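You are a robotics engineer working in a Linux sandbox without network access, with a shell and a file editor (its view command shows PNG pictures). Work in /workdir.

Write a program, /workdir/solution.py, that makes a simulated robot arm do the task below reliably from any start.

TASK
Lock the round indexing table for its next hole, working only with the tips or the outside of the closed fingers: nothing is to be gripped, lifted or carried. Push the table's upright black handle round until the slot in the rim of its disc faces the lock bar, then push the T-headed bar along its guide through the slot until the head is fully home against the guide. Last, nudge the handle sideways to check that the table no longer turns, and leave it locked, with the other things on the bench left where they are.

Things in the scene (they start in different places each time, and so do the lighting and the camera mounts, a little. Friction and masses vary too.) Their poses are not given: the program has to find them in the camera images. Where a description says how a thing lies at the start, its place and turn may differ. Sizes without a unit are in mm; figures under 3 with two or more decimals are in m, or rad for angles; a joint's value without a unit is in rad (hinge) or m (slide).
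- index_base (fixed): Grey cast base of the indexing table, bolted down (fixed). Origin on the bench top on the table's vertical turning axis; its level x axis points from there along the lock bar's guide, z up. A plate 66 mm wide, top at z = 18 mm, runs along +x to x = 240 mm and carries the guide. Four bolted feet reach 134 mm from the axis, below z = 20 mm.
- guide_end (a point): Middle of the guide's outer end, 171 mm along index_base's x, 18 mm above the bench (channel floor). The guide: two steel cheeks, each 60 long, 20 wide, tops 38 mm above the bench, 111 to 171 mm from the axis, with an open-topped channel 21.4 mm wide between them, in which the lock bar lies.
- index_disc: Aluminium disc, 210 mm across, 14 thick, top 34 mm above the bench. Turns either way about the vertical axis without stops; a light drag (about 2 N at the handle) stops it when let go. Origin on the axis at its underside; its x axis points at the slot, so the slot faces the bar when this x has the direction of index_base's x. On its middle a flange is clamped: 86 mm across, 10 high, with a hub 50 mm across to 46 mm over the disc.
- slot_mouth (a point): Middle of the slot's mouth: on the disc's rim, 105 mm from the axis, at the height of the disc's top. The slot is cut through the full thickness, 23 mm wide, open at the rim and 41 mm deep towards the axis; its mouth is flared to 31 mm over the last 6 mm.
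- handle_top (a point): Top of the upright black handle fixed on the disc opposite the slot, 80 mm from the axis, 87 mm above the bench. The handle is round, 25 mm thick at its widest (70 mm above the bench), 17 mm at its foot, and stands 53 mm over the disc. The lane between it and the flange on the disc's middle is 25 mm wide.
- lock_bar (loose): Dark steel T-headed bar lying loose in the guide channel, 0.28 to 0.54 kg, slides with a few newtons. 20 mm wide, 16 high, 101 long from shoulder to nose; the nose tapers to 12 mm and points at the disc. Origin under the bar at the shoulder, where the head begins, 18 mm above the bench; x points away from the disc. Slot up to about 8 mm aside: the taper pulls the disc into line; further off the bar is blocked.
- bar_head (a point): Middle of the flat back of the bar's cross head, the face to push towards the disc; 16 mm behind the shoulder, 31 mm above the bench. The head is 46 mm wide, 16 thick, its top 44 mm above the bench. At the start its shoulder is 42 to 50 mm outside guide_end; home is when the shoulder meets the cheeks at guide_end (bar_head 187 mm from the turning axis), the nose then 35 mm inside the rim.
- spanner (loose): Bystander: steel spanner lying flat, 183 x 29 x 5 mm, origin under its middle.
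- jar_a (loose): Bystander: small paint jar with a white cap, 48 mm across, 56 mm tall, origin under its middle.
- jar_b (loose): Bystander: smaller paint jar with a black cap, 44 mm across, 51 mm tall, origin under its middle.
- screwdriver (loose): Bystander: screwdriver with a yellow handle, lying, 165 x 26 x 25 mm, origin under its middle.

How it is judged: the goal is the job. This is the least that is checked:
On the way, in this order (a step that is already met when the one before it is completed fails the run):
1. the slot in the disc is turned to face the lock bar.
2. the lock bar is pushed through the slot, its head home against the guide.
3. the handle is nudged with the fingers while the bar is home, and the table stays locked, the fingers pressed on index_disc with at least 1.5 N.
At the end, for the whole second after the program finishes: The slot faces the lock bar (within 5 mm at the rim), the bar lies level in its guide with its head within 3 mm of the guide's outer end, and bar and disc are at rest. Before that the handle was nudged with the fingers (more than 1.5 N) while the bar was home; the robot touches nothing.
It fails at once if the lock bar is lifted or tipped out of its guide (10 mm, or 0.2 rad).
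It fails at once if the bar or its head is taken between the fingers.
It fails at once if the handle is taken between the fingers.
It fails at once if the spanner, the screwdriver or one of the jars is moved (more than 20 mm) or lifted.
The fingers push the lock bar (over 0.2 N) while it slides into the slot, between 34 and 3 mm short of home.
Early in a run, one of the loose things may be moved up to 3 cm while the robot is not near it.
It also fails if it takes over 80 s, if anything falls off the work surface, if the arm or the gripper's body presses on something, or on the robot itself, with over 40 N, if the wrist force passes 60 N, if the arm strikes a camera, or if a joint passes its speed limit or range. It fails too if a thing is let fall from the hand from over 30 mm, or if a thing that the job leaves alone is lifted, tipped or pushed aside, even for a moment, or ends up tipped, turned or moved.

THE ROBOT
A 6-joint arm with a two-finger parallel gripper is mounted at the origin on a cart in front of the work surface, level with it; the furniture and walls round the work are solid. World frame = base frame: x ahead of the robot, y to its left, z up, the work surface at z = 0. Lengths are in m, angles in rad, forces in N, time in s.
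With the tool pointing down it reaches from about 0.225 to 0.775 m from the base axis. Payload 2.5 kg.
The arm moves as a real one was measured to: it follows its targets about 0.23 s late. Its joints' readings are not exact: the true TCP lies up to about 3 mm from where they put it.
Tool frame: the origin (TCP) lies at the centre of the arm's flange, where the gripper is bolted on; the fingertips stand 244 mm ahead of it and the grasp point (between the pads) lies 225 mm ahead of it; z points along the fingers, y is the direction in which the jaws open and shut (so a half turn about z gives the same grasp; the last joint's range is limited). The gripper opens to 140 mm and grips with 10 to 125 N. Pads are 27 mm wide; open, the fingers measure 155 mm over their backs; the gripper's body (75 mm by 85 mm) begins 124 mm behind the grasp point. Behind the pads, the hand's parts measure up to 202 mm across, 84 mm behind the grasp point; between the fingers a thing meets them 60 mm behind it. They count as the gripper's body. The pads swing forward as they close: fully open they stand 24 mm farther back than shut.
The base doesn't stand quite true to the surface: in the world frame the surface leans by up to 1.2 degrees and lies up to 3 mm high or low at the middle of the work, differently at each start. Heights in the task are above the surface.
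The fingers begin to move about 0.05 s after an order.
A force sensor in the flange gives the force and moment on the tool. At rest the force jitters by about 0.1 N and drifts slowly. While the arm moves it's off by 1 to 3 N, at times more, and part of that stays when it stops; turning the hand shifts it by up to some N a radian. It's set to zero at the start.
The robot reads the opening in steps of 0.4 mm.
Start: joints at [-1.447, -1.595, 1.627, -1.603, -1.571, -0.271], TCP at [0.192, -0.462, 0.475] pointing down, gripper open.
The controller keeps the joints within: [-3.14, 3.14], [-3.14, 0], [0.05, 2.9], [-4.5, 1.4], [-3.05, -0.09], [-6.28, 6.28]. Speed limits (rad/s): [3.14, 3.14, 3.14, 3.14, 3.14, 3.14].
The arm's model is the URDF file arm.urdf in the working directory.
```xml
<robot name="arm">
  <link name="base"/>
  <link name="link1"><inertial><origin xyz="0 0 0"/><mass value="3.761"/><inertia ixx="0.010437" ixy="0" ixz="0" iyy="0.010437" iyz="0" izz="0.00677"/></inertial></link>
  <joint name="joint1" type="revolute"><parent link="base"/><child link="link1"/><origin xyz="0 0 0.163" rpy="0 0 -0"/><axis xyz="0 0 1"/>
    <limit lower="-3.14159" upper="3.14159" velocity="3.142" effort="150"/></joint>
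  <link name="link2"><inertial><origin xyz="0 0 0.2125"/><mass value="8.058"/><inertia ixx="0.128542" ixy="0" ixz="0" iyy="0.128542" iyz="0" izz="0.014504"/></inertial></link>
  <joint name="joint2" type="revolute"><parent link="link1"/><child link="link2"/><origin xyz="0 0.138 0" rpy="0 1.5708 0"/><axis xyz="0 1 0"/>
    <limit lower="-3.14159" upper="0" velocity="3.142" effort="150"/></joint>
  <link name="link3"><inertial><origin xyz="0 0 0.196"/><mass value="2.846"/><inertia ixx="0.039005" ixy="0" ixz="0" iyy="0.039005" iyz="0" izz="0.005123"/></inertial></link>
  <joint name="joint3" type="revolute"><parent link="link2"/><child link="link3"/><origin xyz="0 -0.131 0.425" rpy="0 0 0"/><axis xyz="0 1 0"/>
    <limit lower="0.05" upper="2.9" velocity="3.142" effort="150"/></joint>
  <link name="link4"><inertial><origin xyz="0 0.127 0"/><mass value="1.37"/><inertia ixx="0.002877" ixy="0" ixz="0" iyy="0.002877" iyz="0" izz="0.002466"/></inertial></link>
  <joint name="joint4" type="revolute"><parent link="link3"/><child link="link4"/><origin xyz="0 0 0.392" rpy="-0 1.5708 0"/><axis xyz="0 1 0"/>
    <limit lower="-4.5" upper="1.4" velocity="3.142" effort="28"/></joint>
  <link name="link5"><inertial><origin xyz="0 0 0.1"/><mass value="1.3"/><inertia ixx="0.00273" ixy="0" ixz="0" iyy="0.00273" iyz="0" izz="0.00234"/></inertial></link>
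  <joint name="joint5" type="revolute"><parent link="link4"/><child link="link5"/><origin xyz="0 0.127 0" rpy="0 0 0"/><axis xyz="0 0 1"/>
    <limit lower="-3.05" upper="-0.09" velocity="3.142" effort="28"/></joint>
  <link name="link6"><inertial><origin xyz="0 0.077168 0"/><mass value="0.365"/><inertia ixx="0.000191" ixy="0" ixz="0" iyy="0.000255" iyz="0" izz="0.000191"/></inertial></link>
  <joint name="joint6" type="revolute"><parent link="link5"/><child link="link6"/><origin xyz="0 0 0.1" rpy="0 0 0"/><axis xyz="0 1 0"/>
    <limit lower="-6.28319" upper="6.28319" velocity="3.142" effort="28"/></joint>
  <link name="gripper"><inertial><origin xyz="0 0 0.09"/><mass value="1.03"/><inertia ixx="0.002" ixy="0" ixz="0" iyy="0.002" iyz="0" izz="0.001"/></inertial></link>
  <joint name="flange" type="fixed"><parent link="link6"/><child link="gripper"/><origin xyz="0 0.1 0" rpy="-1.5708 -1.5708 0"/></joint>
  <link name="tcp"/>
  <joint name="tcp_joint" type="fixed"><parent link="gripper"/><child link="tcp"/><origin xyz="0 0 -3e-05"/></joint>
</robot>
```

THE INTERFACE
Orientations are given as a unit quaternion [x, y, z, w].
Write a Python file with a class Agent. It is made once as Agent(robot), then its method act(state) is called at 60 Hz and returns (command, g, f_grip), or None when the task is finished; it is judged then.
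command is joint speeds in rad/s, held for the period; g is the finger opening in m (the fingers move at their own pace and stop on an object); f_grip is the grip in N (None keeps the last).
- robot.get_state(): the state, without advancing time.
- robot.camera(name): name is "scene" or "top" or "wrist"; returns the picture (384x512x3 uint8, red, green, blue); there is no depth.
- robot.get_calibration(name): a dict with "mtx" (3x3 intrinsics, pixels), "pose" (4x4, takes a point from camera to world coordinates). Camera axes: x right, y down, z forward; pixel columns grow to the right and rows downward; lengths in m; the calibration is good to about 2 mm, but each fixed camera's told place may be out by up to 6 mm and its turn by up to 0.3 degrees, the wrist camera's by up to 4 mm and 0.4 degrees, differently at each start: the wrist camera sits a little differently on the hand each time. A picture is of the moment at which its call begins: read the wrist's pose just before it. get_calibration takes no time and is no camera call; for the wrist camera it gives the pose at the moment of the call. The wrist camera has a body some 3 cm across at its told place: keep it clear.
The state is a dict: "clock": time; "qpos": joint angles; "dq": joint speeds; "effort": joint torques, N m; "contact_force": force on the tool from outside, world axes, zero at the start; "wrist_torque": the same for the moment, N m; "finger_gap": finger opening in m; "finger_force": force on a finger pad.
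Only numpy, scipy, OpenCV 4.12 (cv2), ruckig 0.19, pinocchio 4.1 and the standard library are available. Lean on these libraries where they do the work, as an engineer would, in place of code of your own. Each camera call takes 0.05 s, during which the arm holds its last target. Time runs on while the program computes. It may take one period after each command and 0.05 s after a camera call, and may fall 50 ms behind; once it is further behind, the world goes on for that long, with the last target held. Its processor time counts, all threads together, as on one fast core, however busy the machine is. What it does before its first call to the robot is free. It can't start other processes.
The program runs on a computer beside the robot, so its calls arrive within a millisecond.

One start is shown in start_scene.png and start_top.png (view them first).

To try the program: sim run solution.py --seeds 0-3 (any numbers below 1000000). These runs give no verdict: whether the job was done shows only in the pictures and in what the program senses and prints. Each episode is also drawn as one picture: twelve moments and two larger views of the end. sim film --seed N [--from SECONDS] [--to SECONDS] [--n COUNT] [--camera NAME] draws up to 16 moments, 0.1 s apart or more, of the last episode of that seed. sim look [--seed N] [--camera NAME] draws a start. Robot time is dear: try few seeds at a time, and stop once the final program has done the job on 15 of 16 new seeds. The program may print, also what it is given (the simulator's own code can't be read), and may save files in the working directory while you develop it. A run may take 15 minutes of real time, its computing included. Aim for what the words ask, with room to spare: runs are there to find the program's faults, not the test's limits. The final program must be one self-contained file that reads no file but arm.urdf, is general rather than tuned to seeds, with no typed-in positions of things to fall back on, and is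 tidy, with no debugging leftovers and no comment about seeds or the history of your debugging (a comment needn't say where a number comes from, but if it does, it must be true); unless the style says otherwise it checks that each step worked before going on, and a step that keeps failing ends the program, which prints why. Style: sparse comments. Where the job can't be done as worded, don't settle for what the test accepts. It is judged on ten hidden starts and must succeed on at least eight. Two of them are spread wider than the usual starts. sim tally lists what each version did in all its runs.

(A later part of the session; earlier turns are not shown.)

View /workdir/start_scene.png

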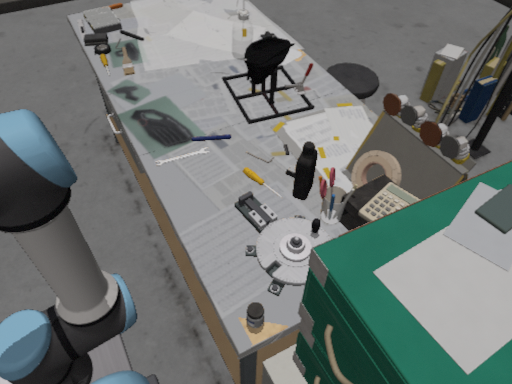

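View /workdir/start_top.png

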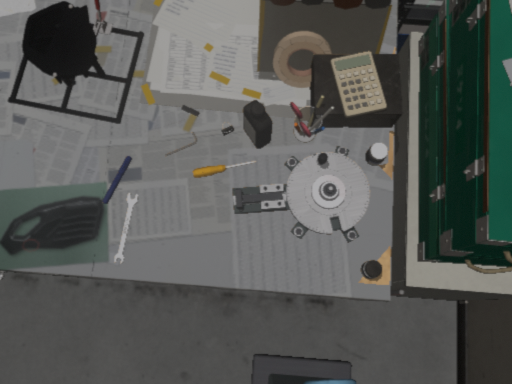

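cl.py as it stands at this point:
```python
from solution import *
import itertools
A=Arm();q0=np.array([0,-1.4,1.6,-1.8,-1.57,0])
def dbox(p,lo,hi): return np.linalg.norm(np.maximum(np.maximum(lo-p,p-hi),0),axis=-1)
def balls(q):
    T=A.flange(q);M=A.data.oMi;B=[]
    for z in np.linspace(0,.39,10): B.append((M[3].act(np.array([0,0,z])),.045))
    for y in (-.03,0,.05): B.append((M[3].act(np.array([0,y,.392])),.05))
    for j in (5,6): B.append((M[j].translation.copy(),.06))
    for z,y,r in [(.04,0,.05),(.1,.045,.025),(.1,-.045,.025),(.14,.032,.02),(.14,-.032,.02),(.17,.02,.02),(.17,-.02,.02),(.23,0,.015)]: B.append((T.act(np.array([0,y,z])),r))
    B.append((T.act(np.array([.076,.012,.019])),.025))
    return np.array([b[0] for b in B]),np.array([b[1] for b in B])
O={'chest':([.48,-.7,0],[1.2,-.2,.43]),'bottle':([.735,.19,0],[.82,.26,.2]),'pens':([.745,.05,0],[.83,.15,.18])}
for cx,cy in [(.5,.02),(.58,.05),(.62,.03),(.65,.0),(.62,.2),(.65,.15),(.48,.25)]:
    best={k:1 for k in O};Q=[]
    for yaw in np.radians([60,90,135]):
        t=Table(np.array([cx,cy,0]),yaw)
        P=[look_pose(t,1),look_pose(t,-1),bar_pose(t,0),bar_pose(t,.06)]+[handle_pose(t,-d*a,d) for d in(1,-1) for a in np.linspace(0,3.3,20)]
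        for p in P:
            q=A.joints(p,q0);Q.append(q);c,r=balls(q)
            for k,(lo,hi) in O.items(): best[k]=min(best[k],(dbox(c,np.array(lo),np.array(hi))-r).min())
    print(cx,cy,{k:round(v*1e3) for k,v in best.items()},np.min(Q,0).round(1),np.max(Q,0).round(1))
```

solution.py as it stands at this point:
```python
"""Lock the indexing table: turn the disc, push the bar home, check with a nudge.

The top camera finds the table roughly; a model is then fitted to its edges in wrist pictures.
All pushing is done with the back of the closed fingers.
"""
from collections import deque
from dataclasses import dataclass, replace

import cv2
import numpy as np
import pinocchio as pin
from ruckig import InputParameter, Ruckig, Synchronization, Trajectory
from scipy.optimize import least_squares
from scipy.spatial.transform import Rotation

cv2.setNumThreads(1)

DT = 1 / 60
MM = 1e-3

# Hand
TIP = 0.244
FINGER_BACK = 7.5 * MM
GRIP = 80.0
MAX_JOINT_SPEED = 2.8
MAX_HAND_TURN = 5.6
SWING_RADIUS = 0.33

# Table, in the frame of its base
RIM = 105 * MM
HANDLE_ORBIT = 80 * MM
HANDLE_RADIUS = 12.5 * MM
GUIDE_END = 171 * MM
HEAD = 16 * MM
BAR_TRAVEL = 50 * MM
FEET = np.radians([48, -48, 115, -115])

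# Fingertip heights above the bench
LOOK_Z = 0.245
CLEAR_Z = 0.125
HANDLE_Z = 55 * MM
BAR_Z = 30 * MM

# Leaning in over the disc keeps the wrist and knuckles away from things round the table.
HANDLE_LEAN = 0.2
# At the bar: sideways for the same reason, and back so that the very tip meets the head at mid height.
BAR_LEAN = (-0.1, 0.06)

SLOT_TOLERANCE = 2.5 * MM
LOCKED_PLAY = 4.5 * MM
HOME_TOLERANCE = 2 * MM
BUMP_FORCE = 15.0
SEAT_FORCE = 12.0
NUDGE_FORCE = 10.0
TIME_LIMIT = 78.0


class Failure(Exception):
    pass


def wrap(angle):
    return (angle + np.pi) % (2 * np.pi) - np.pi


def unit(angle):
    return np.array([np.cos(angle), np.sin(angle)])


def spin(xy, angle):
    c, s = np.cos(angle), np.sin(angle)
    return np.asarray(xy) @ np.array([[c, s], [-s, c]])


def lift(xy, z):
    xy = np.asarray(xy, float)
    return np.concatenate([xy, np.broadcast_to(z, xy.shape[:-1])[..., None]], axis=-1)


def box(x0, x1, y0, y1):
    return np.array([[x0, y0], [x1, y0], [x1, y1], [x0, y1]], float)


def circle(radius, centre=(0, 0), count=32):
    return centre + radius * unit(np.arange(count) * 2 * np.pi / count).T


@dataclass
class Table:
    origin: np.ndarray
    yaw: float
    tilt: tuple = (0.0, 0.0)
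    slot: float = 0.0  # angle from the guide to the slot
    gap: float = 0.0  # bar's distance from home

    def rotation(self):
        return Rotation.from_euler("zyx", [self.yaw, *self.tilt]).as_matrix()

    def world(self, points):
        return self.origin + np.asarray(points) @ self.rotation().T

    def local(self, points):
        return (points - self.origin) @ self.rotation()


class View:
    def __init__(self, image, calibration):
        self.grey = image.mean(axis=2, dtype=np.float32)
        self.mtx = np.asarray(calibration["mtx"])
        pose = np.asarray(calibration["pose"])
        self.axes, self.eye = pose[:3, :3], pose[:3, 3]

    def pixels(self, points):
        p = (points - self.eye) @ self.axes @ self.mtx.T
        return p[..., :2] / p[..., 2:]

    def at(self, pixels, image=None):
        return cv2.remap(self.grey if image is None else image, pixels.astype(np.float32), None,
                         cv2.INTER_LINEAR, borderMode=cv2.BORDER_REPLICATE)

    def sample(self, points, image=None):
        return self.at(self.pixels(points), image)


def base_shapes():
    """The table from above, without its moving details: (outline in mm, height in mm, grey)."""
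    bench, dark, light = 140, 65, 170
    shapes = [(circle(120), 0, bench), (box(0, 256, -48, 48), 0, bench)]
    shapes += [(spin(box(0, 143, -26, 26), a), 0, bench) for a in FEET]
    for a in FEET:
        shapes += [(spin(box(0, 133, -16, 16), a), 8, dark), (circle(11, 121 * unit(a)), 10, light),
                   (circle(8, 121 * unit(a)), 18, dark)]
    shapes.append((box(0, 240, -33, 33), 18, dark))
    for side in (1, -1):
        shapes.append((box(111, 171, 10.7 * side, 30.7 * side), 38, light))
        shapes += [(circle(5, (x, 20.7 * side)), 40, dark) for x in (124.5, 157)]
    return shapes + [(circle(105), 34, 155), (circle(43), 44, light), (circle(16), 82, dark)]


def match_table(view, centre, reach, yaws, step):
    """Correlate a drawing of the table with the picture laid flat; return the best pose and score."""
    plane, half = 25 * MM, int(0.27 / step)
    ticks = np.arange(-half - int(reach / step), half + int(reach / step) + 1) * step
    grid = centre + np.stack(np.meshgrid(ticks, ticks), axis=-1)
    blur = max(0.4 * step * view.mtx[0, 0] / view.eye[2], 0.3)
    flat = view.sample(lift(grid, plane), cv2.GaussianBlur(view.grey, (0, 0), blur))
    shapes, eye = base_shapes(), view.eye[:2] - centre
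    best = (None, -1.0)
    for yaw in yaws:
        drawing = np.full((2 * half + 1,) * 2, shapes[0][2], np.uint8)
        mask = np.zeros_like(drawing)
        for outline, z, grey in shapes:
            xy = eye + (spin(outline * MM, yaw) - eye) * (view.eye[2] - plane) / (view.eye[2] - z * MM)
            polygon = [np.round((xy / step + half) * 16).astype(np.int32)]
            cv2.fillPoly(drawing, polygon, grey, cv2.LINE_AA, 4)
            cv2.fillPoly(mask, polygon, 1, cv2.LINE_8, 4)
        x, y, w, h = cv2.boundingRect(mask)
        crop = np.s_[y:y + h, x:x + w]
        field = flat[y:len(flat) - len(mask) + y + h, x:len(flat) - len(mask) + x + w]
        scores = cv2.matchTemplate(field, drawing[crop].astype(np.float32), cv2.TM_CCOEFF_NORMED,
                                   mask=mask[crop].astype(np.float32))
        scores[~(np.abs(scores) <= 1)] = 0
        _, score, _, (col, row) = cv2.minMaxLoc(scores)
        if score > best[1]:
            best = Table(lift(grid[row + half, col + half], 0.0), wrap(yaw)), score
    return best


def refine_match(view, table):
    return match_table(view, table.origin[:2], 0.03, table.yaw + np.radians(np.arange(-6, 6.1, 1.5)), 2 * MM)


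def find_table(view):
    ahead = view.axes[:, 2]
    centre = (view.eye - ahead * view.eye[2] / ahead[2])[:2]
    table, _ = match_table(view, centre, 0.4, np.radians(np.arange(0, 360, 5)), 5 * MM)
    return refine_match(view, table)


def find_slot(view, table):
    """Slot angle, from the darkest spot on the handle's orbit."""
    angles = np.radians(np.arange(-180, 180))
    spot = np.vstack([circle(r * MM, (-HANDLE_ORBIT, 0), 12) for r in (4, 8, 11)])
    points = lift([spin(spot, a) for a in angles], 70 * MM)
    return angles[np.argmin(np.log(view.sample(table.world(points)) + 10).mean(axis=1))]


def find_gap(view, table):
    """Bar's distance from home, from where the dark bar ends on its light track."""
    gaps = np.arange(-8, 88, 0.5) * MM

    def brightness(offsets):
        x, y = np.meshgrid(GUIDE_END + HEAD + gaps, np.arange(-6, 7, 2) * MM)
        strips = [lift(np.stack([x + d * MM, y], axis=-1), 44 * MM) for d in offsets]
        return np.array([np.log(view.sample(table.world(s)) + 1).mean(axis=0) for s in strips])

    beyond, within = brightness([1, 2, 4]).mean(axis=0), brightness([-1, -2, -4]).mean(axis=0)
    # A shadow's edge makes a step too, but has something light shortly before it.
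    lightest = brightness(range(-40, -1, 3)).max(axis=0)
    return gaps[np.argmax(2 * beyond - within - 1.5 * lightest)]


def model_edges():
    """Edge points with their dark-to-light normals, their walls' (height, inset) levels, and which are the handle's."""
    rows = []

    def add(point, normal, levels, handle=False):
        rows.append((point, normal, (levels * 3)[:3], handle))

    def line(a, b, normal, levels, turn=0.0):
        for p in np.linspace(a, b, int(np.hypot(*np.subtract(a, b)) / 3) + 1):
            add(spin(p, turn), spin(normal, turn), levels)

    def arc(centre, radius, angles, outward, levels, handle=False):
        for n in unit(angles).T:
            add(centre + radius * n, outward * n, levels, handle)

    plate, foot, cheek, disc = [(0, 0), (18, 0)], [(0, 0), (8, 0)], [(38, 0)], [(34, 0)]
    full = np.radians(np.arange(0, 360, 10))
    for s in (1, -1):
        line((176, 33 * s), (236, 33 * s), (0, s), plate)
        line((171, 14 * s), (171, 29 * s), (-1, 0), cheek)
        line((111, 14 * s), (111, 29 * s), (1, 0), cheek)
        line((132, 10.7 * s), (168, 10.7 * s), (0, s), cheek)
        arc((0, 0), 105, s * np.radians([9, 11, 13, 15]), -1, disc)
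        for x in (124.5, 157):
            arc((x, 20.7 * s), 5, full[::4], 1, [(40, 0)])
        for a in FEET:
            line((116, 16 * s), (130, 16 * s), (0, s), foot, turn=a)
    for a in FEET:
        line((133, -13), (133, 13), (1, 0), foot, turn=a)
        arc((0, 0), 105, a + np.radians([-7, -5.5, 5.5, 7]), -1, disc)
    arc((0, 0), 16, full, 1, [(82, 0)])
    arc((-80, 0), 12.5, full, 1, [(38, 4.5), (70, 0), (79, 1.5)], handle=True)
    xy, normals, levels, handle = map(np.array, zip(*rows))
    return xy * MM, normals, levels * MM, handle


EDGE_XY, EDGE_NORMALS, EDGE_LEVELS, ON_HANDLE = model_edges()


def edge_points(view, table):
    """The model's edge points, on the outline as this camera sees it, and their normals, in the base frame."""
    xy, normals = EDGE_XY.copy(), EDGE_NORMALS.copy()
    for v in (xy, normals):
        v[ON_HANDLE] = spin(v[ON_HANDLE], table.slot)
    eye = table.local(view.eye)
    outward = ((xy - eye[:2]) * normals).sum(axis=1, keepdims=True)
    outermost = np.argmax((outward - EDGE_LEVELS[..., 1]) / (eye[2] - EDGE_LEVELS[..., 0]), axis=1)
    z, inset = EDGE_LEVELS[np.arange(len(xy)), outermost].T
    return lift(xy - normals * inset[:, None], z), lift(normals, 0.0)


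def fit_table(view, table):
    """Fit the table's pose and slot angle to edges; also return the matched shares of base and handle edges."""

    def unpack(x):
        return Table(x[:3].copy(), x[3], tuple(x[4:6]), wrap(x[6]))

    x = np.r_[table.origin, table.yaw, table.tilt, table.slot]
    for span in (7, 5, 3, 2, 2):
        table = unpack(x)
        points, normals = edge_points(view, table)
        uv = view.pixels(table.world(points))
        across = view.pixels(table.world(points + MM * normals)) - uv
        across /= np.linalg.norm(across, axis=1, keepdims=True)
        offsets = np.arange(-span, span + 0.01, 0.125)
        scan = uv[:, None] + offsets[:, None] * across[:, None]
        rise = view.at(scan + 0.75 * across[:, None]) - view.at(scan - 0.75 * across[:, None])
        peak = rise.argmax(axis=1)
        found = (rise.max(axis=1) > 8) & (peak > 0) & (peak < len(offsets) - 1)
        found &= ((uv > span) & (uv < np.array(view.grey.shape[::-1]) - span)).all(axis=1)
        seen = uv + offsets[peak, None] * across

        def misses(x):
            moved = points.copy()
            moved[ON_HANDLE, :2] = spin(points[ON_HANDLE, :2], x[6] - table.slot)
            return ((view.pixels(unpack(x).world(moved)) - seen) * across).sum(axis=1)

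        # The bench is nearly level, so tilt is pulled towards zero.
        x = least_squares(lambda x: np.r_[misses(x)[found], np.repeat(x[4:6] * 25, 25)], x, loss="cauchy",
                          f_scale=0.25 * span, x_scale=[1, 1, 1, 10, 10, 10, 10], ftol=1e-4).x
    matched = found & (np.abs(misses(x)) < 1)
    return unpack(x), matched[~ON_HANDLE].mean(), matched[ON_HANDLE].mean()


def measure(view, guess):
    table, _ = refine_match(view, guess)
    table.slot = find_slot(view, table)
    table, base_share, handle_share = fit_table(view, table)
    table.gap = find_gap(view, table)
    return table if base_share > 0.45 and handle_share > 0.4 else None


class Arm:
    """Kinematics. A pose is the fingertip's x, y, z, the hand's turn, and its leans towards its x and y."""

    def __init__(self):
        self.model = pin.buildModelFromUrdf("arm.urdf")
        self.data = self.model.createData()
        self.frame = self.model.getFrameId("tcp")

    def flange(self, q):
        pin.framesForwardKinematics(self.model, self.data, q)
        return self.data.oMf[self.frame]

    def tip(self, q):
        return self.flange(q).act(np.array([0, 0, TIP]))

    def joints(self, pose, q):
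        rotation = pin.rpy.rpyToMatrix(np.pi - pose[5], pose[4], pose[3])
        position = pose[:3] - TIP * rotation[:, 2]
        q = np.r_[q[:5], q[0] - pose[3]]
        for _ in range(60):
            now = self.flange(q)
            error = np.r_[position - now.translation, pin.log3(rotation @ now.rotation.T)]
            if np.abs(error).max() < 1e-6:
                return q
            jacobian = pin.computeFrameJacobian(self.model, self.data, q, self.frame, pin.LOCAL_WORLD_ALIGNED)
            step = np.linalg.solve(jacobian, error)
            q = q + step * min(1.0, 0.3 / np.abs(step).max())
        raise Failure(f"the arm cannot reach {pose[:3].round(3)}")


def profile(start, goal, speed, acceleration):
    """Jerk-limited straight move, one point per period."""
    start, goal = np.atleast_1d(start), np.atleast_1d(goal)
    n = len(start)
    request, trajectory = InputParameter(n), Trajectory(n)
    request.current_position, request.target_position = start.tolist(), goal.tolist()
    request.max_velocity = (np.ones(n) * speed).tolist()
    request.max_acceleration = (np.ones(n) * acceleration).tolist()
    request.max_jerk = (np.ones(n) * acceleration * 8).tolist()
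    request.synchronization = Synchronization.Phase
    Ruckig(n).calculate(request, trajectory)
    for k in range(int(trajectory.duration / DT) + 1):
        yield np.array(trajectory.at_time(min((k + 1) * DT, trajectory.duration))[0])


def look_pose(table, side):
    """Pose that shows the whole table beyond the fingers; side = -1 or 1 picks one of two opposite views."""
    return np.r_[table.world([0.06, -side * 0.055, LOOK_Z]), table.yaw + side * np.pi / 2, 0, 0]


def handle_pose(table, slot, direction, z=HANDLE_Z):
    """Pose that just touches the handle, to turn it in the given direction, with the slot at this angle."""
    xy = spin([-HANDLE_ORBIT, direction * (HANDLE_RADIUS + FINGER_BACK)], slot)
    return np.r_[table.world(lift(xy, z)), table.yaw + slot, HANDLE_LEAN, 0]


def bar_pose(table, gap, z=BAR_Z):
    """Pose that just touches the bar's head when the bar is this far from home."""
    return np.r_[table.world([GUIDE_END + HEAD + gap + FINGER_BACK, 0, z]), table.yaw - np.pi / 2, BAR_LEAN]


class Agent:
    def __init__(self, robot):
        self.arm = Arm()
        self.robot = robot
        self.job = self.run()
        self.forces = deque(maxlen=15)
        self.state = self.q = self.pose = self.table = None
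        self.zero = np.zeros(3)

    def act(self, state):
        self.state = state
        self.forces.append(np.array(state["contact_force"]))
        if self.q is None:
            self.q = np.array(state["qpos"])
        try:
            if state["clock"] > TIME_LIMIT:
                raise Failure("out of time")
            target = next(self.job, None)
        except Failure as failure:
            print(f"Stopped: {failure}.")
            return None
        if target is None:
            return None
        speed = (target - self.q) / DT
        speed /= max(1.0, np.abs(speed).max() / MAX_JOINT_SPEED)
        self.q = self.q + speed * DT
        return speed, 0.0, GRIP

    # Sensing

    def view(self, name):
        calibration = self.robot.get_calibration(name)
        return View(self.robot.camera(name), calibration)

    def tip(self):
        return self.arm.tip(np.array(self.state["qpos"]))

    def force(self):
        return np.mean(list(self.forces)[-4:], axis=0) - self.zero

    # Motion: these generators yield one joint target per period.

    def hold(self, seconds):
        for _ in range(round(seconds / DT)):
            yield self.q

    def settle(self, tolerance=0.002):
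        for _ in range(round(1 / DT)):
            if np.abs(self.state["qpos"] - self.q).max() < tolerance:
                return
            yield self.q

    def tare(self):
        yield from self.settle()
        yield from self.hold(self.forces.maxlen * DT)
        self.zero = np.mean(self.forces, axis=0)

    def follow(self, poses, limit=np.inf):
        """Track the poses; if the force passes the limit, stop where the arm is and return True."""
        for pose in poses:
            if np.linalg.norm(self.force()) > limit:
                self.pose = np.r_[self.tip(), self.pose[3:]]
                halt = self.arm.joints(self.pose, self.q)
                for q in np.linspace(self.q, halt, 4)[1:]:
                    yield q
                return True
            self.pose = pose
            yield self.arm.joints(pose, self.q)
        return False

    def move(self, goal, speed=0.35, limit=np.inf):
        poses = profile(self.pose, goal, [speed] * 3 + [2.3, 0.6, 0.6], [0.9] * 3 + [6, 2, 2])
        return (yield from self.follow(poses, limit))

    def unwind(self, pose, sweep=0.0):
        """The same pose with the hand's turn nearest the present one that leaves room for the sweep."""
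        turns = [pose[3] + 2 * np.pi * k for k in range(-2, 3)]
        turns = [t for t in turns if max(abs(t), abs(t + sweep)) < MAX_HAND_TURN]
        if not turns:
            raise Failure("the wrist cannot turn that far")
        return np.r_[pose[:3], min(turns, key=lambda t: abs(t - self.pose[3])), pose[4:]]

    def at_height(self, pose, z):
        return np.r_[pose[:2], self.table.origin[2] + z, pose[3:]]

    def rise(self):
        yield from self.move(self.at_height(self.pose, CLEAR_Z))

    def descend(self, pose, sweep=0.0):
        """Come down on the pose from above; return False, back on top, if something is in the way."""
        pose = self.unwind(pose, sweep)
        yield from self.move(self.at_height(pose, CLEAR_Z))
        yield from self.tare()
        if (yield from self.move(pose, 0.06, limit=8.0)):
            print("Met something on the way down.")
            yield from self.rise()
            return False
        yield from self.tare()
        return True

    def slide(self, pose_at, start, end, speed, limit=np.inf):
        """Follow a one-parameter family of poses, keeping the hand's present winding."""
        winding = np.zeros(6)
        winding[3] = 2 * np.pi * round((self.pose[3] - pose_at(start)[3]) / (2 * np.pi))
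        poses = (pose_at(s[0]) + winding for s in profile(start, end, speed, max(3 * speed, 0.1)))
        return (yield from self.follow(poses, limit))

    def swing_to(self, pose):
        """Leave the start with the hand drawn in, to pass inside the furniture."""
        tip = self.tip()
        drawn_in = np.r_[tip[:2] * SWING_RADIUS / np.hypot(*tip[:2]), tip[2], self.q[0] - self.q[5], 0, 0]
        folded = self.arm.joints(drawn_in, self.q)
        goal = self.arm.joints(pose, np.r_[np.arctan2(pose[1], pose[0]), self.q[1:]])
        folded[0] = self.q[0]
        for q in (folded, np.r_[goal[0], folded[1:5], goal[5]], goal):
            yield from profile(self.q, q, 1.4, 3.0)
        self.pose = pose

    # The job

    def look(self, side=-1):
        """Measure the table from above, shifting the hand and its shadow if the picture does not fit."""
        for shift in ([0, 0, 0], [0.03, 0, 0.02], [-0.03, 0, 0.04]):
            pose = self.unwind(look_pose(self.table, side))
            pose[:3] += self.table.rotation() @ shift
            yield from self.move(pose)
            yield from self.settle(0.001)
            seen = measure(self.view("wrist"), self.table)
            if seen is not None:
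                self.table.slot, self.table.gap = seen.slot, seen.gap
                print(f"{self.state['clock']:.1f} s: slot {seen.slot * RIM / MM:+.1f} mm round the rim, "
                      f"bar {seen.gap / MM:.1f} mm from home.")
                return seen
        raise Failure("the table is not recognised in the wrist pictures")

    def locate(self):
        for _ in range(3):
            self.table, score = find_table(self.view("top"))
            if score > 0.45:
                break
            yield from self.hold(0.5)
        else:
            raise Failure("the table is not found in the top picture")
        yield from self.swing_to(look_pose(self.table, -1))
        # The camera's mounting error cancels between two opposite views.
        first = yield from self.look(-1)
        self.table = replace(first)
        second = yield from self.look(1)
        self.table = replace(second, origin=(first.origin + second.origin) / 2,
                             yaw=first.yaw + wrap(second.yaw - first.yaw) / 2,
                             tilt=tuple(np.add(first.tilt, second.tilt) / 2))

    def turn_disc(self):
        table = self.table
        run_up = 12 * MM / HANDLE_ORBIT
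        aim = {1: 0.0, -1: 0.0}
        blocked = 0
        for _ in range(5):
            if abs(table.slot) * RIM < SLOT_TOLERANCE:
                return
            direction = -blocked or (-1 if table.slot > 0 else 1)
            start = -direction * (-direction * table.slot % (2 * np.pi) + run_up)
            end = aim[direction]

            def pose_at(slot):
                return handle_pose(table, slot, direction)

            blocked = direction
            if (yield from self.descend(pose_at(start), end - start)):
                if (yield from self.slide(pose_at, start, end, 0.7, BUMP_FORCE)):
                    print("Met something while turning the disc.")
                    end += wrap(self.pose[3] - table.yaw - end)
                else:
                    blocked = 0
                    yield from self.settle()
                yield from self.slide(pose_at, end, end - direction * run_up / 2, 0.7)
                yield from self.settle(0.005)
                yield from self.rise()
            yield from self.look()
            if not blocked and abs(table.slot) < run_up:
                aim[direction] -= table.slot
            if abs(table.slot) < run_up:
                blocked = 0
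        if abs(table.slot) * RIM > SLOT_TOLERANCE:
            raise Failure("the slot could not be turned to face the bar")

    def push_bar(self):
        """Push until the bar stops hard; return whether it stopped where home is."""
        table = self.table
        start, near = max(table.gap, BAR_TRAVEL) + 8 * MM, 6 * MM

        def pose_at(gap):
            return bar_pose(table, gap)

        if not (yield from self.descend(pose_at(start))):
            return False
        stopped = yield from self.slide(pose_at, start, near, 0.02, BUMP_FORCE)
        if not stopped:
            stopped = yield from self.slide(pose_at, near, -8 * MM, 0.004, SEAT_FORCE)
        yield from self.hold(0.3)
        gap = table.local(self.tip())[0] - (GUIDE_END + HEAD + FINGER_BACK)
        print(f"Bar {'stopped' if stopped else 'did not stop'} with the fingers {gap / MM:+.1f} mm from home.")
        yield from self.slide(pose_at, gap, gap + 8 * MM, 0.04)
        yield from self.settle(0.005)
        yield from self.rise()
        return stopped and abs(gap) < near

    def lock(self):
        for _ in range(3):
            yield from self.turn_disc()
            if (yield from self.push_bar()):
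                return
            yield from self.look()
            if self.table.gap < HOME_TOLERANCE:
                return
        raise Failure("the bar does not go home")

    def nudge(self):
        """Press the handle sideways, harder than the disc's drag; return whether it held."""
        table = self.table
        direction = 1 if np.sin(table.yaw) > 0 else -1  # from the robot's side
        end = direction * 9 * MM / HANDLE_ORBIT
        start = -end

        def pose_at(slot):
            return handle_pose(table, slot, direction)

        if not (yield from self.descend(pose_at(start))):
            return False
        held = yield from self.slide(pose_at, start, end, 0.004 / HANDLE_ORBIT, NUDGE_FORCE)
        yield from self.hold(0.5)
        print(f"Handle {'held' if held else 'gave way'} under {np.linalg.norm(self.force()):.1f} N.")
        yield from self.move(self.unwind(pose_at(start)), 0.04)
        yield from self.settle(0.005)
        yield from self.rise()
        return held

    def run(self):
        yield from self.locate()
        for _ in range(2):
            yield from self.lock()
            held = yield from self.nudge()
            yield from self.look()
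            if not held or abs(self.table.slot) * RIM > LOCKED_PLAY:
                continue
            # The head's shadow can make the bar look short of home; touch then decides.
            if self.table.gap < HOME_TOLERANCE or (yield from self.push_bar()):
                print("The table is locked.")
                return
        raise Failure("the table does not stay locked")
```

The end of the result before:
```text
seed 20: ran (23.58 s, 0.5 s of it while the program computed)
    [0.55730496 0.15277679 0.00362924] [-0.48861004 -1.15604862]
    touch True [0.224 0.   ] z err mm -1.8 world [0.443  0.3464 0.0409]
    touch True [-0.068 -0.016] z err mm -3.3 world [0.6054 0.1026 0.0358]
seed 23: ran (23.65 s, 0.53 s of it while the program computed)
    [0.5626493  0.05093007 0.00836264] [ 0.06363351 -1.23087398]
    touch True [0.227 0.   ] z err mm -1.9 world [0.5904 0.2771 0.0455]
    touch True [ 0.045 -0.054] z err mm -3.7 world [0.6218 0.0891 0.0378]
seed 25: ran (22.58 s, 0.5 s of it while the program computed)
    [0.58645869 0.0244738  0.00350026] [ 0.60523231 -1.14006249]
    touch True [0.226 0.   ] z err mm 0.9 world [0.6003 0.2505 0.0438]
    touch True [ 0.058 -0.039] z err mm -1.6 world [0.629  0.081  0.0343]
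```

```bash
cd /workdir; python3 - <<'E'
s=open('solution.py').read()
s=s.replace("HOME_TOLERANCE = 2 * MM","HOME_TOLERANCE = 2.5 * MM").replace("return stopped and abs(gap) < near","return stopped and abs(gap) < HOME_TOLERANCE")
s=s.replace("max(table.gap, BAR_TRAVEL) + 8 * MM, 6 * MM","max(table.gap, BAR_TRAVEL) + 8 * MM, 5 * MM")
open('solution.py','w').write(s)
E
cat solution.py - > faultA.py <<'E'
_hp=handle_pose
def handle_pose(t,slot,d,z=HANDLE_Z): return _hp(t,slot-0.06,d,z)
_fg=find_gap
def find_gap(v,t): return _fg(v,t)+0.005
E
cat solution.py - > faultB.py <<'E'
_hp=handle_pose
class Agent(Agent):
    first=True
    def turn_disc(s):
        global handle_pose,SLOT_TOLERANCE
        if s.first:
            handle_pose=lambda t,slot,d: _hp(t,slot-d*0.2,d); SLOT_TOLERANCE=.03
        yield from super().turn_disc()
        s.first=False; handle_pose=_hp; SLOT_TOLERANCE=.0025
E
sim run faultA.py --seeds 1; sim run faultB.py --seeds 4
```

```text
seed 1: ran (71.63 s, 0.51 s of it while the program computed)
  peaks (forces smoothed over 0.04 s; joint_speed as a share of its limit): {'wrist_N': 13.56, 'joint_speed': 0.75}
  printed:
    4.5 s: slot +240.2 mm round the rim, bar 50.0 mm from home.
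    7.0 s: slot +240.2 mm round the rim, bar 50.0 mm from home.
    19.6 s: slot -4.3 mm round the rim, bar 50.5 mm from home.
    27.8 s: slot -5.1 mm round the rim, bar 51.0 mm from home.
    36.1 s: slot -1.1 mm round the rim, bar 51.0 mm from home.
    Bar stopped with the fingers +0.2 mm from home.
    Handle held under 6.1 N.
    59.5 s: slot +2.1 mm round the rim, bar 5.5 mm from home.
    Bar stopped with the fingers +0.3 mm from home.
    The table is locked.
seed 1 drawn, picture: /workdir/pics/film_15_1.png
1 run
seed 4: ran (59.01 s, 0.53 s of it while the program computed)
  peaks (forces smoothed over 0.04 s; joint_speed as a share of its limit): {'wrist_N': 22.33, 'joint_speed': 0.77}
  printed:
    4.8 s: slot -136.7 mm round the rim, bar 49.0 mm from home.
    7.3 s: slot -135.4 mm round the rim, bar 49.5 mm from home.
    18.0 s: slot -20.8 mm round the rim, bar 49.5 mm from home.
    Bar stopped with the fingers +34.5 mm from home.
    27.2 s: slot -20.0 mm round the rim, bar 34.0 mm from home.
    35.5 s: slot +0.5 mm round the rim, bar 35.5 mm from home.
    Bar stopped with the fingers -0.1 mm from home.
    Handle held under 6.4 N.
    57.7 s: slot +2.1 mm round the rim, bar 0.0 mm from home.
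    The table is locked.
seed 4 drawn, picture: /workdir/pics/film_16_4.png
1 run
```

```bash
cd /workdir; sim run solution.py --seeds 100-107 | tee a.log | grep -v printed
```

```text
seed 100: ran (45.03 s, 0.59 s of it while the program computed)
  peaks (forces smoothed over 0.04 s; joint_speed as a share of its limit): {'wrist_N': 13.1, 'joint_speed': 0.75}
    4.6 s: slot -326.5 mm round the rim, bar 43.0 mm from home.
    7.2 s: slot -327.2 mm round the rim, bar 42.5 mm from home.
    21.3 s: slot -0.1 mm round the rim, bar 43.0 mm from home.
    Bar stopped with the fingers +0.4 mm from home.
    Handle held under 5.3 N.
    43.7 s: slot +2.8 mm round the rim, bar -0.5 mm from home.
    The table is locked.
seed 101: ran (51.14 s, 0.51 s of it while the program computed)
  peaks (forces smoothed over 0.04 s; joint_speed as a share of its limit): {'wrist_N': 12.67, 'joint_speed': 0.75}
    4.5 s: slot +232.3 mm round the rim, bar 49.5 mm from home.
    7.1 s: slot +232.6 mm round the rim, bar 48.5 mm from home.
    19.5 s: slot +3.2 mm round the rim, bar 47.5 mm from home.
    27.9 s: slot -0.4 mm round the rim, bar 48.0 mm from home.
    Bar stopped with the fingers +0.2 mm from home.
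    Handle held under 6.0 N.
    49.8 s: slot +2.2 mm round the rim, bar -0.5 mm from home.
    The table is locked.
seed 102: ran (42.22 s, 0.58 s of it while the program computed)
  peaks (forces smoothed over 0.04 s; joint_speed as a share of its limit): {'wrist_N': 12.9, 'joint_speed': 0.76}
    4.7 s: slot -240.8 mm round the rim, bar 46.5 mm from home.
    7.2 s: slot -242.5 mm round the rim, bar 45.5 mm from home.
    19.1 s: slot +1.2 mm round the rim, bar 46.0 mm from home.
    Bar stopped with the fingers +0.2 mm from home.
    Handle held under 5.8 N.
    40.9 s: slot +2.2 mm round the rim, bar 0.0 mm from home.
    The table is locked.
seed 103: ran (43.47 s, 0.53 s of it while the program computed)
  peaks (forces smoothed over 0.04 s; joint_speed as a share of its limit): {'wrist_N': 13.6, 'joint_speed': 0.75}
    4.5 s: slot +249.9 mm round the rim, bar 43.0 mm from home.
    7.0 s: slot +246.8 mm round the rim, bar 45.0 mm from home.
    19.8 s: slot +1.3 mm round the rim, bar 43.0 mm from home.
    Bar stopped with the fingers +0.1 mm from home.
    Handle held under 5.5 N.
    42.1 s: slot +1.6 mm round the rim, bar 0.0 mm from home.
    The table is locked.
seed 104: ran (43.53 s, 0.44 s of it while the program computed)
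  peaks (forces smoothed over 0.04 s; joint_speed as a share of its limit): {'wrist_N': 13.05, 'joint_speed': 0.74}
    4.4 s: slot +270.3 mm round the rim, bar 48.0 mm from home.
    7.0 s: slot +270.5 mm round the rim, bar 47.5 mm from home.
    20.1 s: slot +1.3 mm round the rim, bar 48.0 mm from home.
    Bar stopped with the fingers +0.4 mm from home.
    Handle held under 6.8 N.
    42.2 s: slot +2.8 mm round the rim, bar -0.5 mm from home.
    The table is locked.
seed 105: ran (41.57 s, 0.57 s of it while the program computed)
  peaks (forces smoothed over 0.04 s; joint_speed as a share of its limit): {'wrist_N': 13.19, 'joint_speed': 0.78}
    4.6 s: slot -177.5 mm round the rim, bar 28.0 mm from home.
    7.1 s: slot -177.3 mm round the rim, bar 28.0 mm from home.
    18.3 s: slot +0.8 mm round the rim, bar 29.0 mm from home.
    Bar stopped with the fingers +0.4 mm from home.
    Handle held under 5.2 N.
    40.2 s: slot +2.4 mm round the rim, bar 0.0 mm from home.
    The table is locked.
seed 106: ran (41.33 s, 0.6 s of it while the program computed)
  peaks (forces smoothed over 0.04 s; joint_speed as a share of its limit): {'wrist_N': 13.33, 'joint_speed': 0.78}
    4.7 s: slot -103.4 mm round the rim, bar 43.5 mm from home.
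    7.2 s: slot -103.0 mm round the rim, bar 43.5 mm from home.
    17.8 s: slot -0.1 mm round the rim, bar 43.0 mm from home.
    Bar stopped with the fingers +0.1 mm from home.
    Handle held under 5.8 N.
    39.9 s: slot +1.8 mm round the rim, bar 0.0 mm from home.
    The table is locked.
seed 107: ran (42.2 s, 0.53 s of it while the program computed)
  peaks (forces smoothed over 0.04 s; joint_speed as a share of its limit): {'wrist_N': 13.33, 'joint_speed': 0.77}
    4.5 s: slot -240.8 mm round the rim, bar 48.0 mm from home.
    7.1 s: slot -243.3 mm round the rim, bar 46.5 mm from home.
    18.9 s: slot +1.7 mm round the rim, bar 47.5 mm from home.
    Bar stopped with the fingers +0.1 mm from home.
    Handle held under 5.8 N.
    40.9 s: slot +2.6 mm round the rim, bar 0.0 mm from home.
    The table is locked.
seed 100 drawn, picture: /workdir/pics/film_24_100.png
seed 101 drawn, picture: /workdir/pics/film_24_101.png
seed 102 drawn, picture: /workdir/pics/film_24_102.png
seed 103 drawn, picture: /workdir/pics/film_24_103.png
seed 104 drawn, picture: /workdir/pics/film_24_104.png
seed 105 drawn, picture: /workdir/pics/film_24_105.png
seed 106 drawn, picture: /workdir/pics/film_24_106.png
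seed 107 drawn, picture: /workdir/pics/film_24_107.png
8 run
```

```bash
cd /workdir; cat > ends.py <<'E'
import cv2,sys,numpy as np
o=[cv2.resize(cv2.imread(f)[675:1125],None,fx=.8,fy=.8,interpolation=cv2.INTER_AREA) for f in sys.argv[1:]]
cv2.imwrite('m.png',np.vstack([np.hstack(o[k:k+2]) for k in range(0,len(o),2)]))
E
python3 ends.py pics/film_24_10*.png; sim film --seed 105 --from 4.6 --to 29 --n 12 --camera wrist
```

View /workdir/m.png

```text
picture: /workdir/pics/part_0_105.png
```

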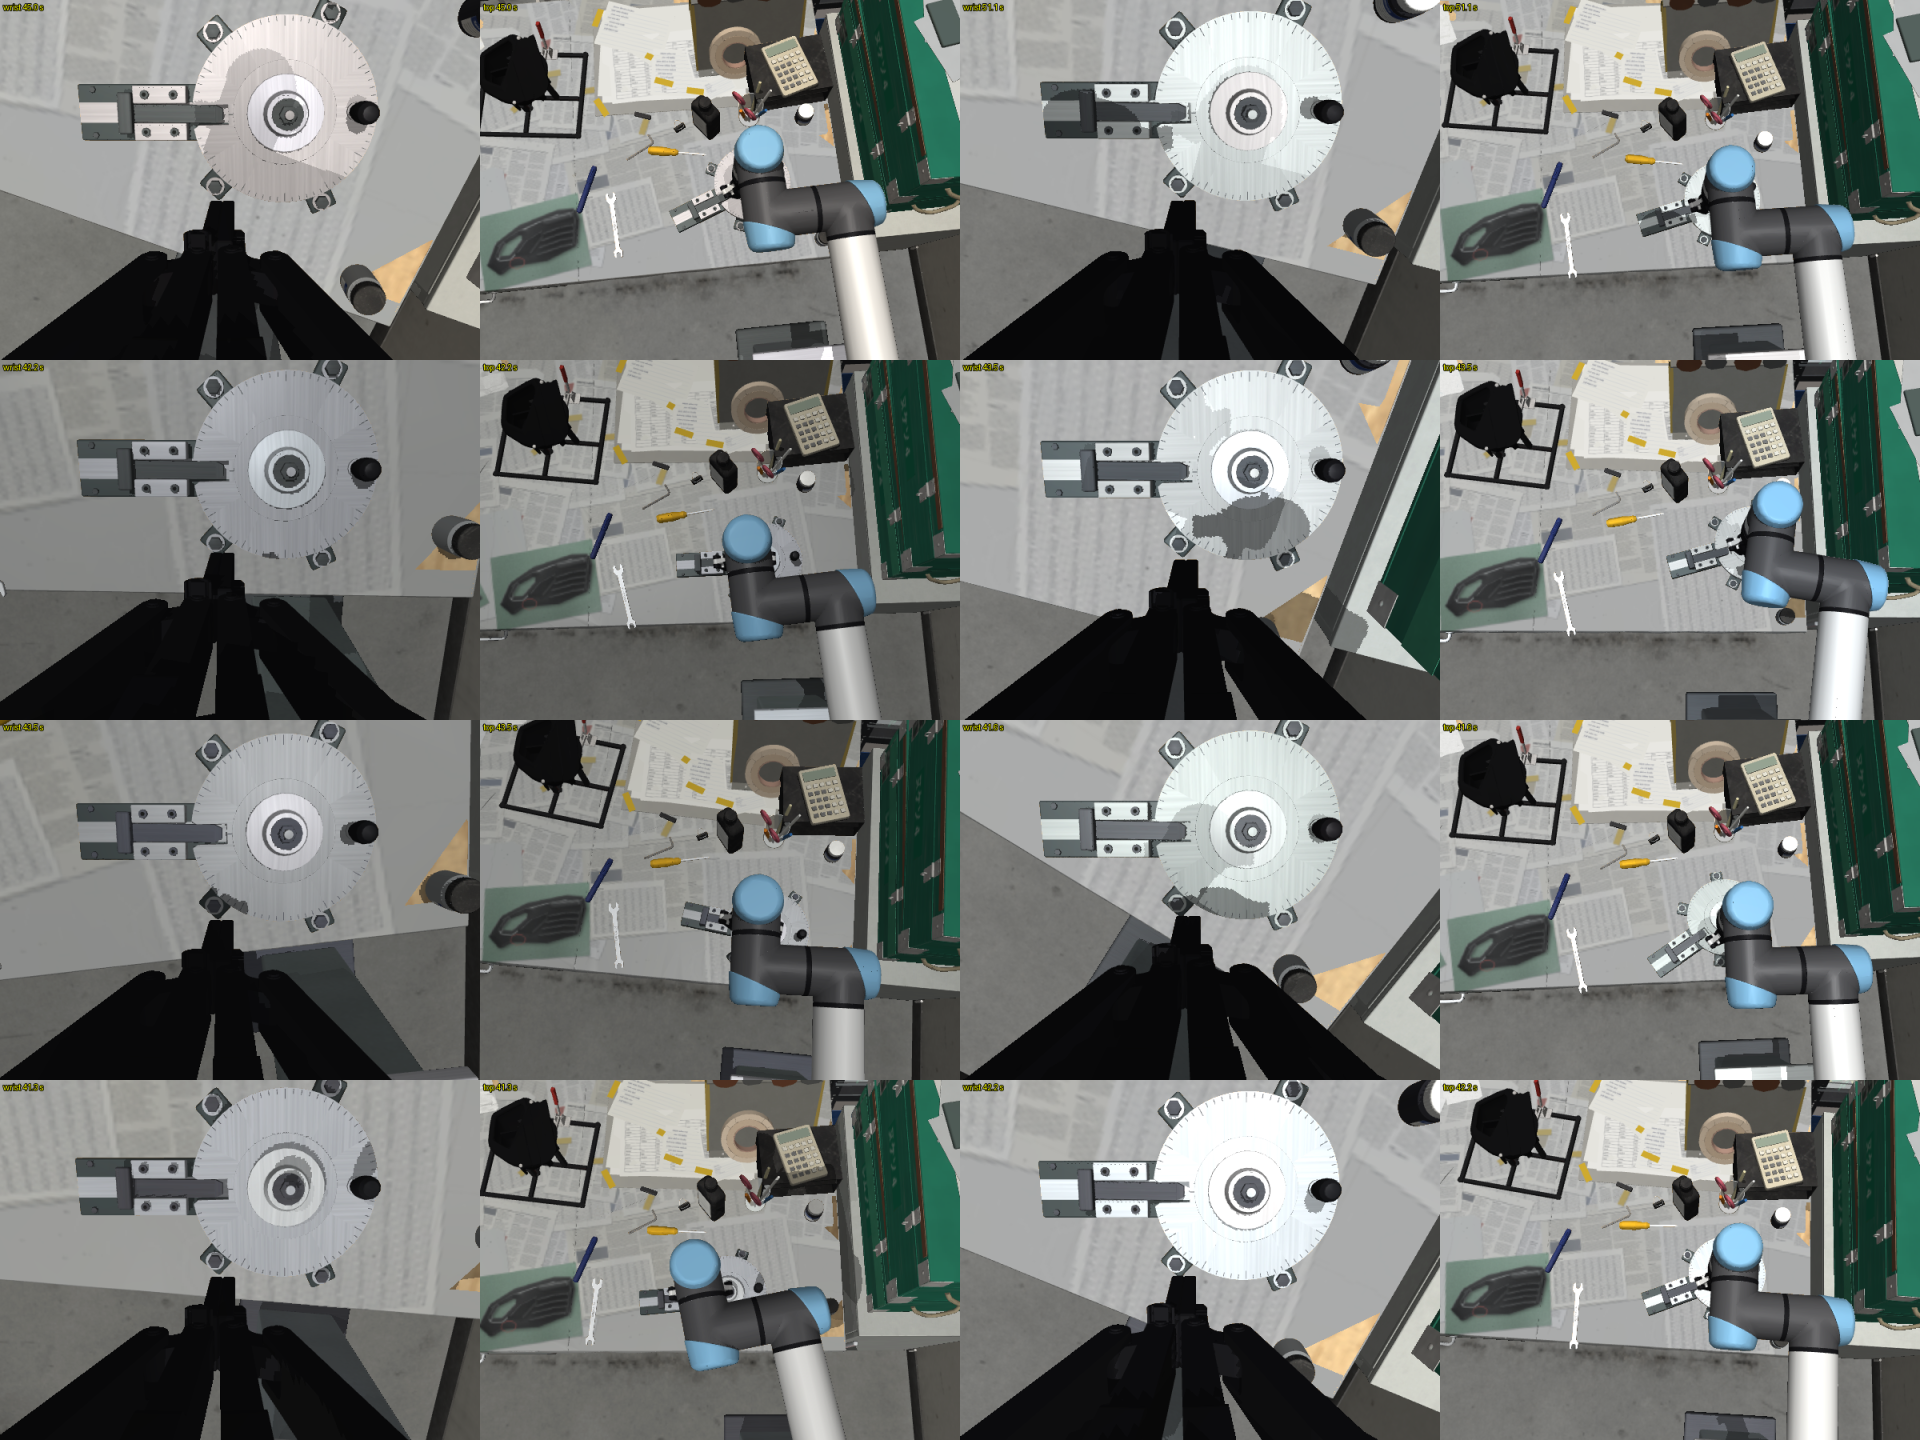

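View /workdir/pics/part_0_105.png

View /workdir/pics/film_24_103.png

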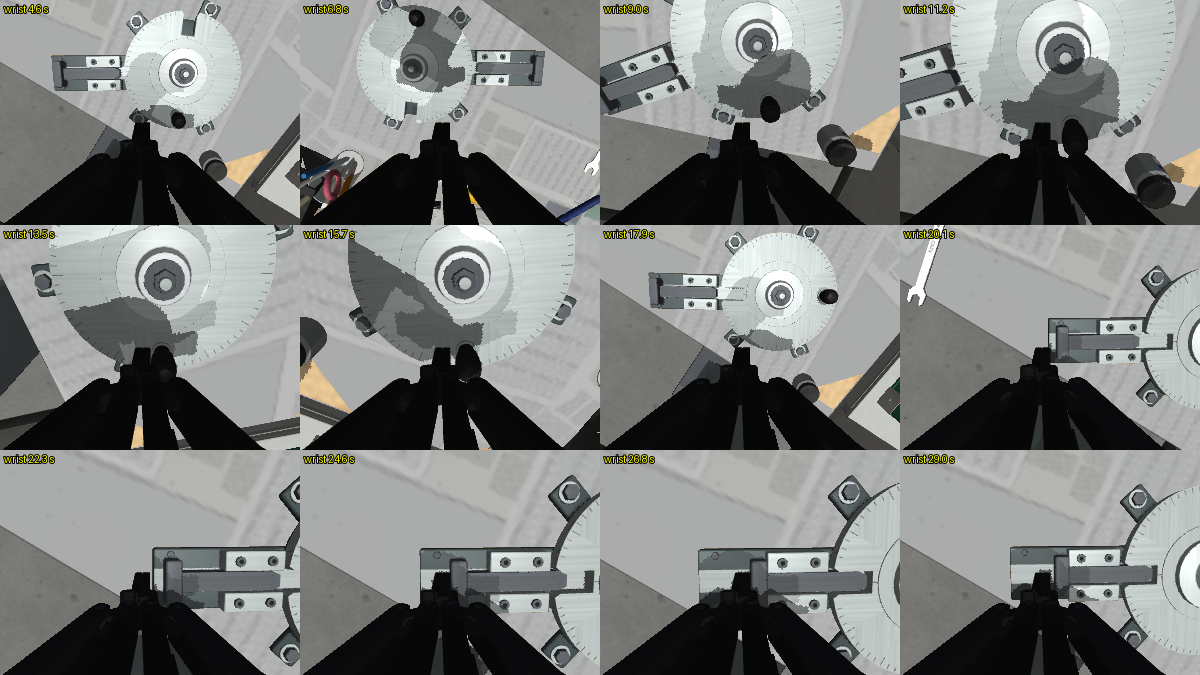

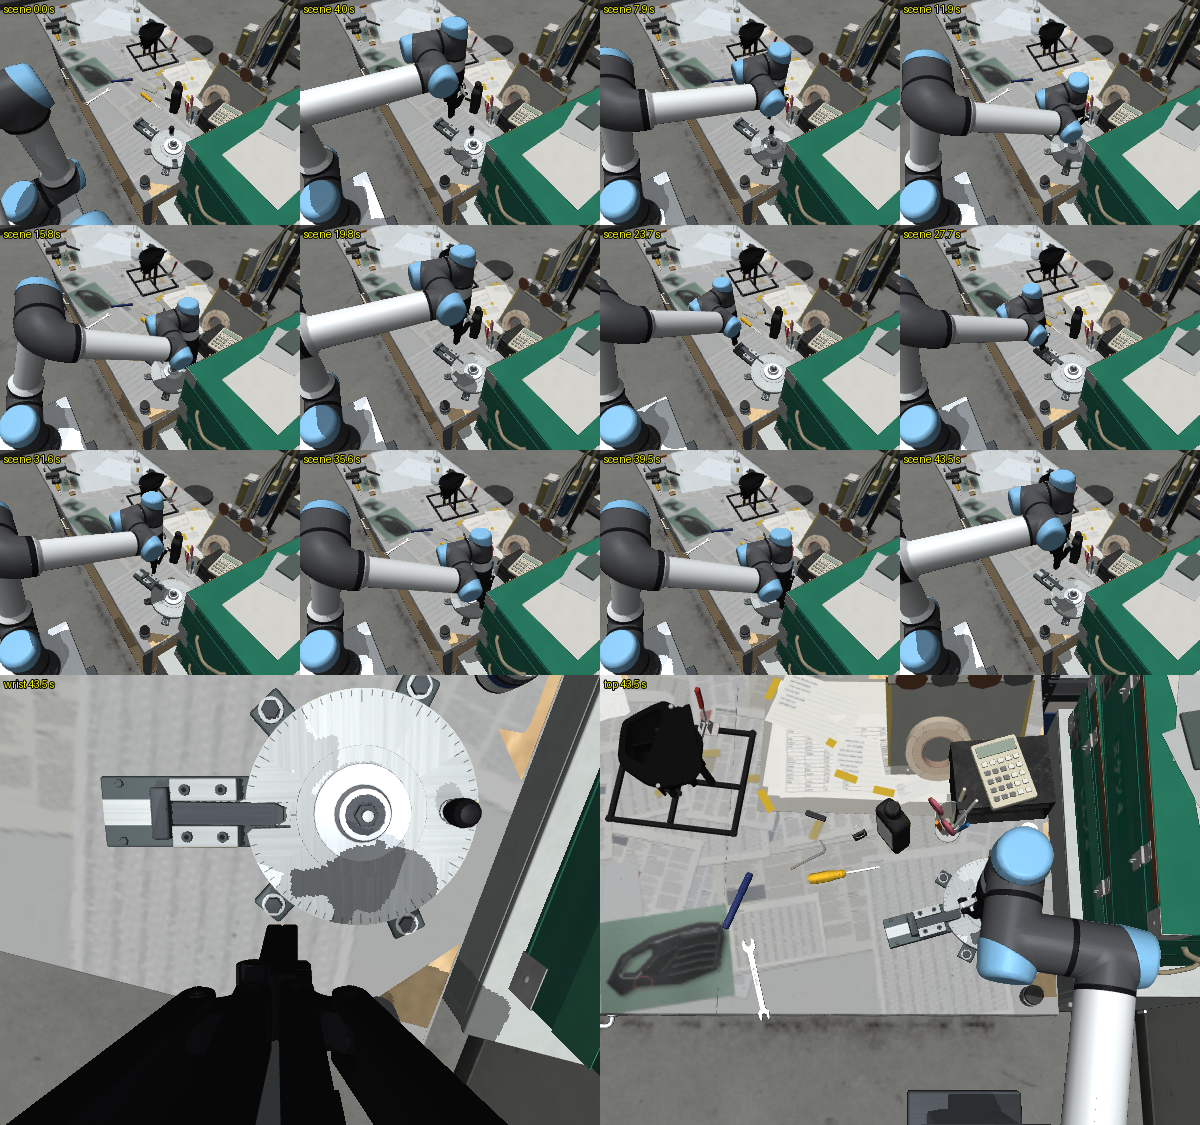

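```bash
cd /workdir; sed -i 's/for cx,cy in \[.*\]:/for cx,cy in [(.5,-.01),(.55,-.02),(.59,-.01),(.62,.03),(.65,.0),(.62,.2),(.65,.15),(.48,.25)]:/; s/\[60,90,135\]/[75,90,135]/' cl.py; python3 cl.py; python3 - <<'E'
s=open('solution.py').read()
s=s.replace('''HANDLE_LEAN = 0.2
''','''HANDLE_LEAN = 0.2
# The forearm runs to the right of the hand; a further lean to the left keeps it off the furniture there.
LEFT_LEAN = 0.14
''')
a=s.index('def handle_pose'); b=s.index('def bar_pose')
s=s[:a]+'''def handle_pose(table, slot, direction):
    """Pose that just touches the handle, to turn it in the given direction, with the slot at this angle."""
    turn = table.yaw + slot
    lean = [HANDLE_LEAN, 0] + spin([0, LEFT_LEAN], -turn)
    touch = [-HANDLE_ORBIT, direction * (HANDLE_RADIUS + FINGER_BACK)]
    tip = spin(touch - lean * (HANDLE_WIDEST - HANDLE_Z), slot)
    return np.r_[table.world(lift(tip, HANDLE_Z)), turn, lean]


'''+s[b:]
s=s.replace("GUIDE_END = 171","HANDLE_WIDEST = 70 * MM\nGUIDE_END = 171").replace("for a in angles], 70 * MM)","for a in angles], HANDLE_WIDEST)")
s=s.replace("def bar_pose(table, gap, z=BAR_Z)","def bar_pose(table, gap)").replace("FINGER_BACK, 0, z])","FINGER_BACK, 0, BAR_Z])")
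open('solution.py','w').write(s)
E
echo; python3 cl.py
```

```text
0.5 -0.01 {'chest': 66, 'bottle': 108, 'pens': 140} [-0.3 -1.9  1.4 -2.3 -1.8 -6. ] [ 0.3 -1.2  2.5 -1.5 -1.4  1.7]
0.55 -0.02 {'chest': 19, 'bottle': 66, 'pens': 99} [-0.3 -1.8  1.3 -2.3 -1.8 -6. ] [ 0.2 -1.1  2.4 -1.5 -1.4  1.7]
0.59 -0.01 {'chest': 0, 'bottle': 43, 'pens': 60} [-0.3 -1.7  1.1 -2.3 -1.8 -5.9] [ 0.2 -1.   2.3 -1.5 -1.4  1.8]
0.62 0.03 {'chest': 24, 'bottle': 30, 'pens': 22} [-0.2 -1.5  1.  -2.3 -1.8 -5.9] [ 0.3 -0.9  2.2 -1.5 -1.4  1.8]
0.65 0.0 {'chest': -1, 'bottle': -2, 'pens': 4} [-0.2 -1.5  0.9 -2.3 -1.8 -5.9] [ 0.2 -0.9  2.1 -1.4 -1.4  1.8]
0.62 0.2 {'chest': 164, 'bottle': 7, 'pens': 29} [ 0.1 -1.4  0.8 -2.3 -1.8 -5.6] [ 0.5 -0.7  1.9 -1.4 -1.4  2.1]
0.65 0.15 {'chest': 122, 'bottle': -14, 'pens': -5} [-0.  -1.4  0.7 -2.3 -1.8 -5.7] [ 0.4 -0.7  1.9 -1.4 -1.4  2. ]
0.48 0.25 {'chest': 215, 'bottle': 147, 'pens': 176} [ 0.2 -1.7  1.3 -2.3 -1.8 -5.4] [ 0.7 -0.9  2.1 -1.5 -1.4  2.2]

0.5 -0.01 {'chest': 76, 'bottle': 108, 'pens': 138} [-0.3 -1.9  1.4 -2.4 -1.9 -5.9] [ 0.3 -1.2  2.5 -1.5 -1.5  1.8]
0.55 -0.02 {'chest': 39, 'bottle': 66, 'pens': 91} [-0.3 -1.8  1.3 -2.4 -1.9 -5.9] [ 0.2 -1.1  2.4 -1.5 -1.5  1.8]
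0.59 -0.01 {'chest': 31, 'bottle': 43, 'pens': 50} [-0.3 -1.7  1.1 -2.3 -1.9 -5.8] [ 0.2 -1.   2.3 -1.5 -1.5  1.8]
0.62 0.03 {'chest': 58, 'bottle': 30, 'pens': 15} [-0.2 -1.5  1.  -2.3 -1.9 -5.8] [ 0.3 -0.9  2.2 -1.5 -1.5  1.9]
0.65 0.0 {'chest': 33, 'bottle': -2, 'pens': -9} [-0.2 -1.5  0.9 -2.3 -1.9 -5.8] [ 0.2 -0.9  2.1 -1.4 -1.5  1.9]
0.62 0.2 {'chest': 201, 'bottle': 4, 'pens': 33} [ 0.1 -1.4  0.8 -2.3 -1.9 -5.5] [ 0.5 -0.7  1.9 -1.4 -1.5  2.2]
0.65 0.15 {'chest': 158, 'bottle': -23, 'pens': -11} [ 0.  -1.4  0.7 -2.3 -1.9 -5.6] [ 0.4 -0.7  1.9 -1.4 -1.5  2.1]
0.48 0.25 {'chest': 248, 'bottle': 144, 'pens': 180} [ 0.3 -1.7  1.3 -2.3 -1.9 -5.4] [ 0.7 -0.9  2.1 -1.5 -1.5  2.3]
```

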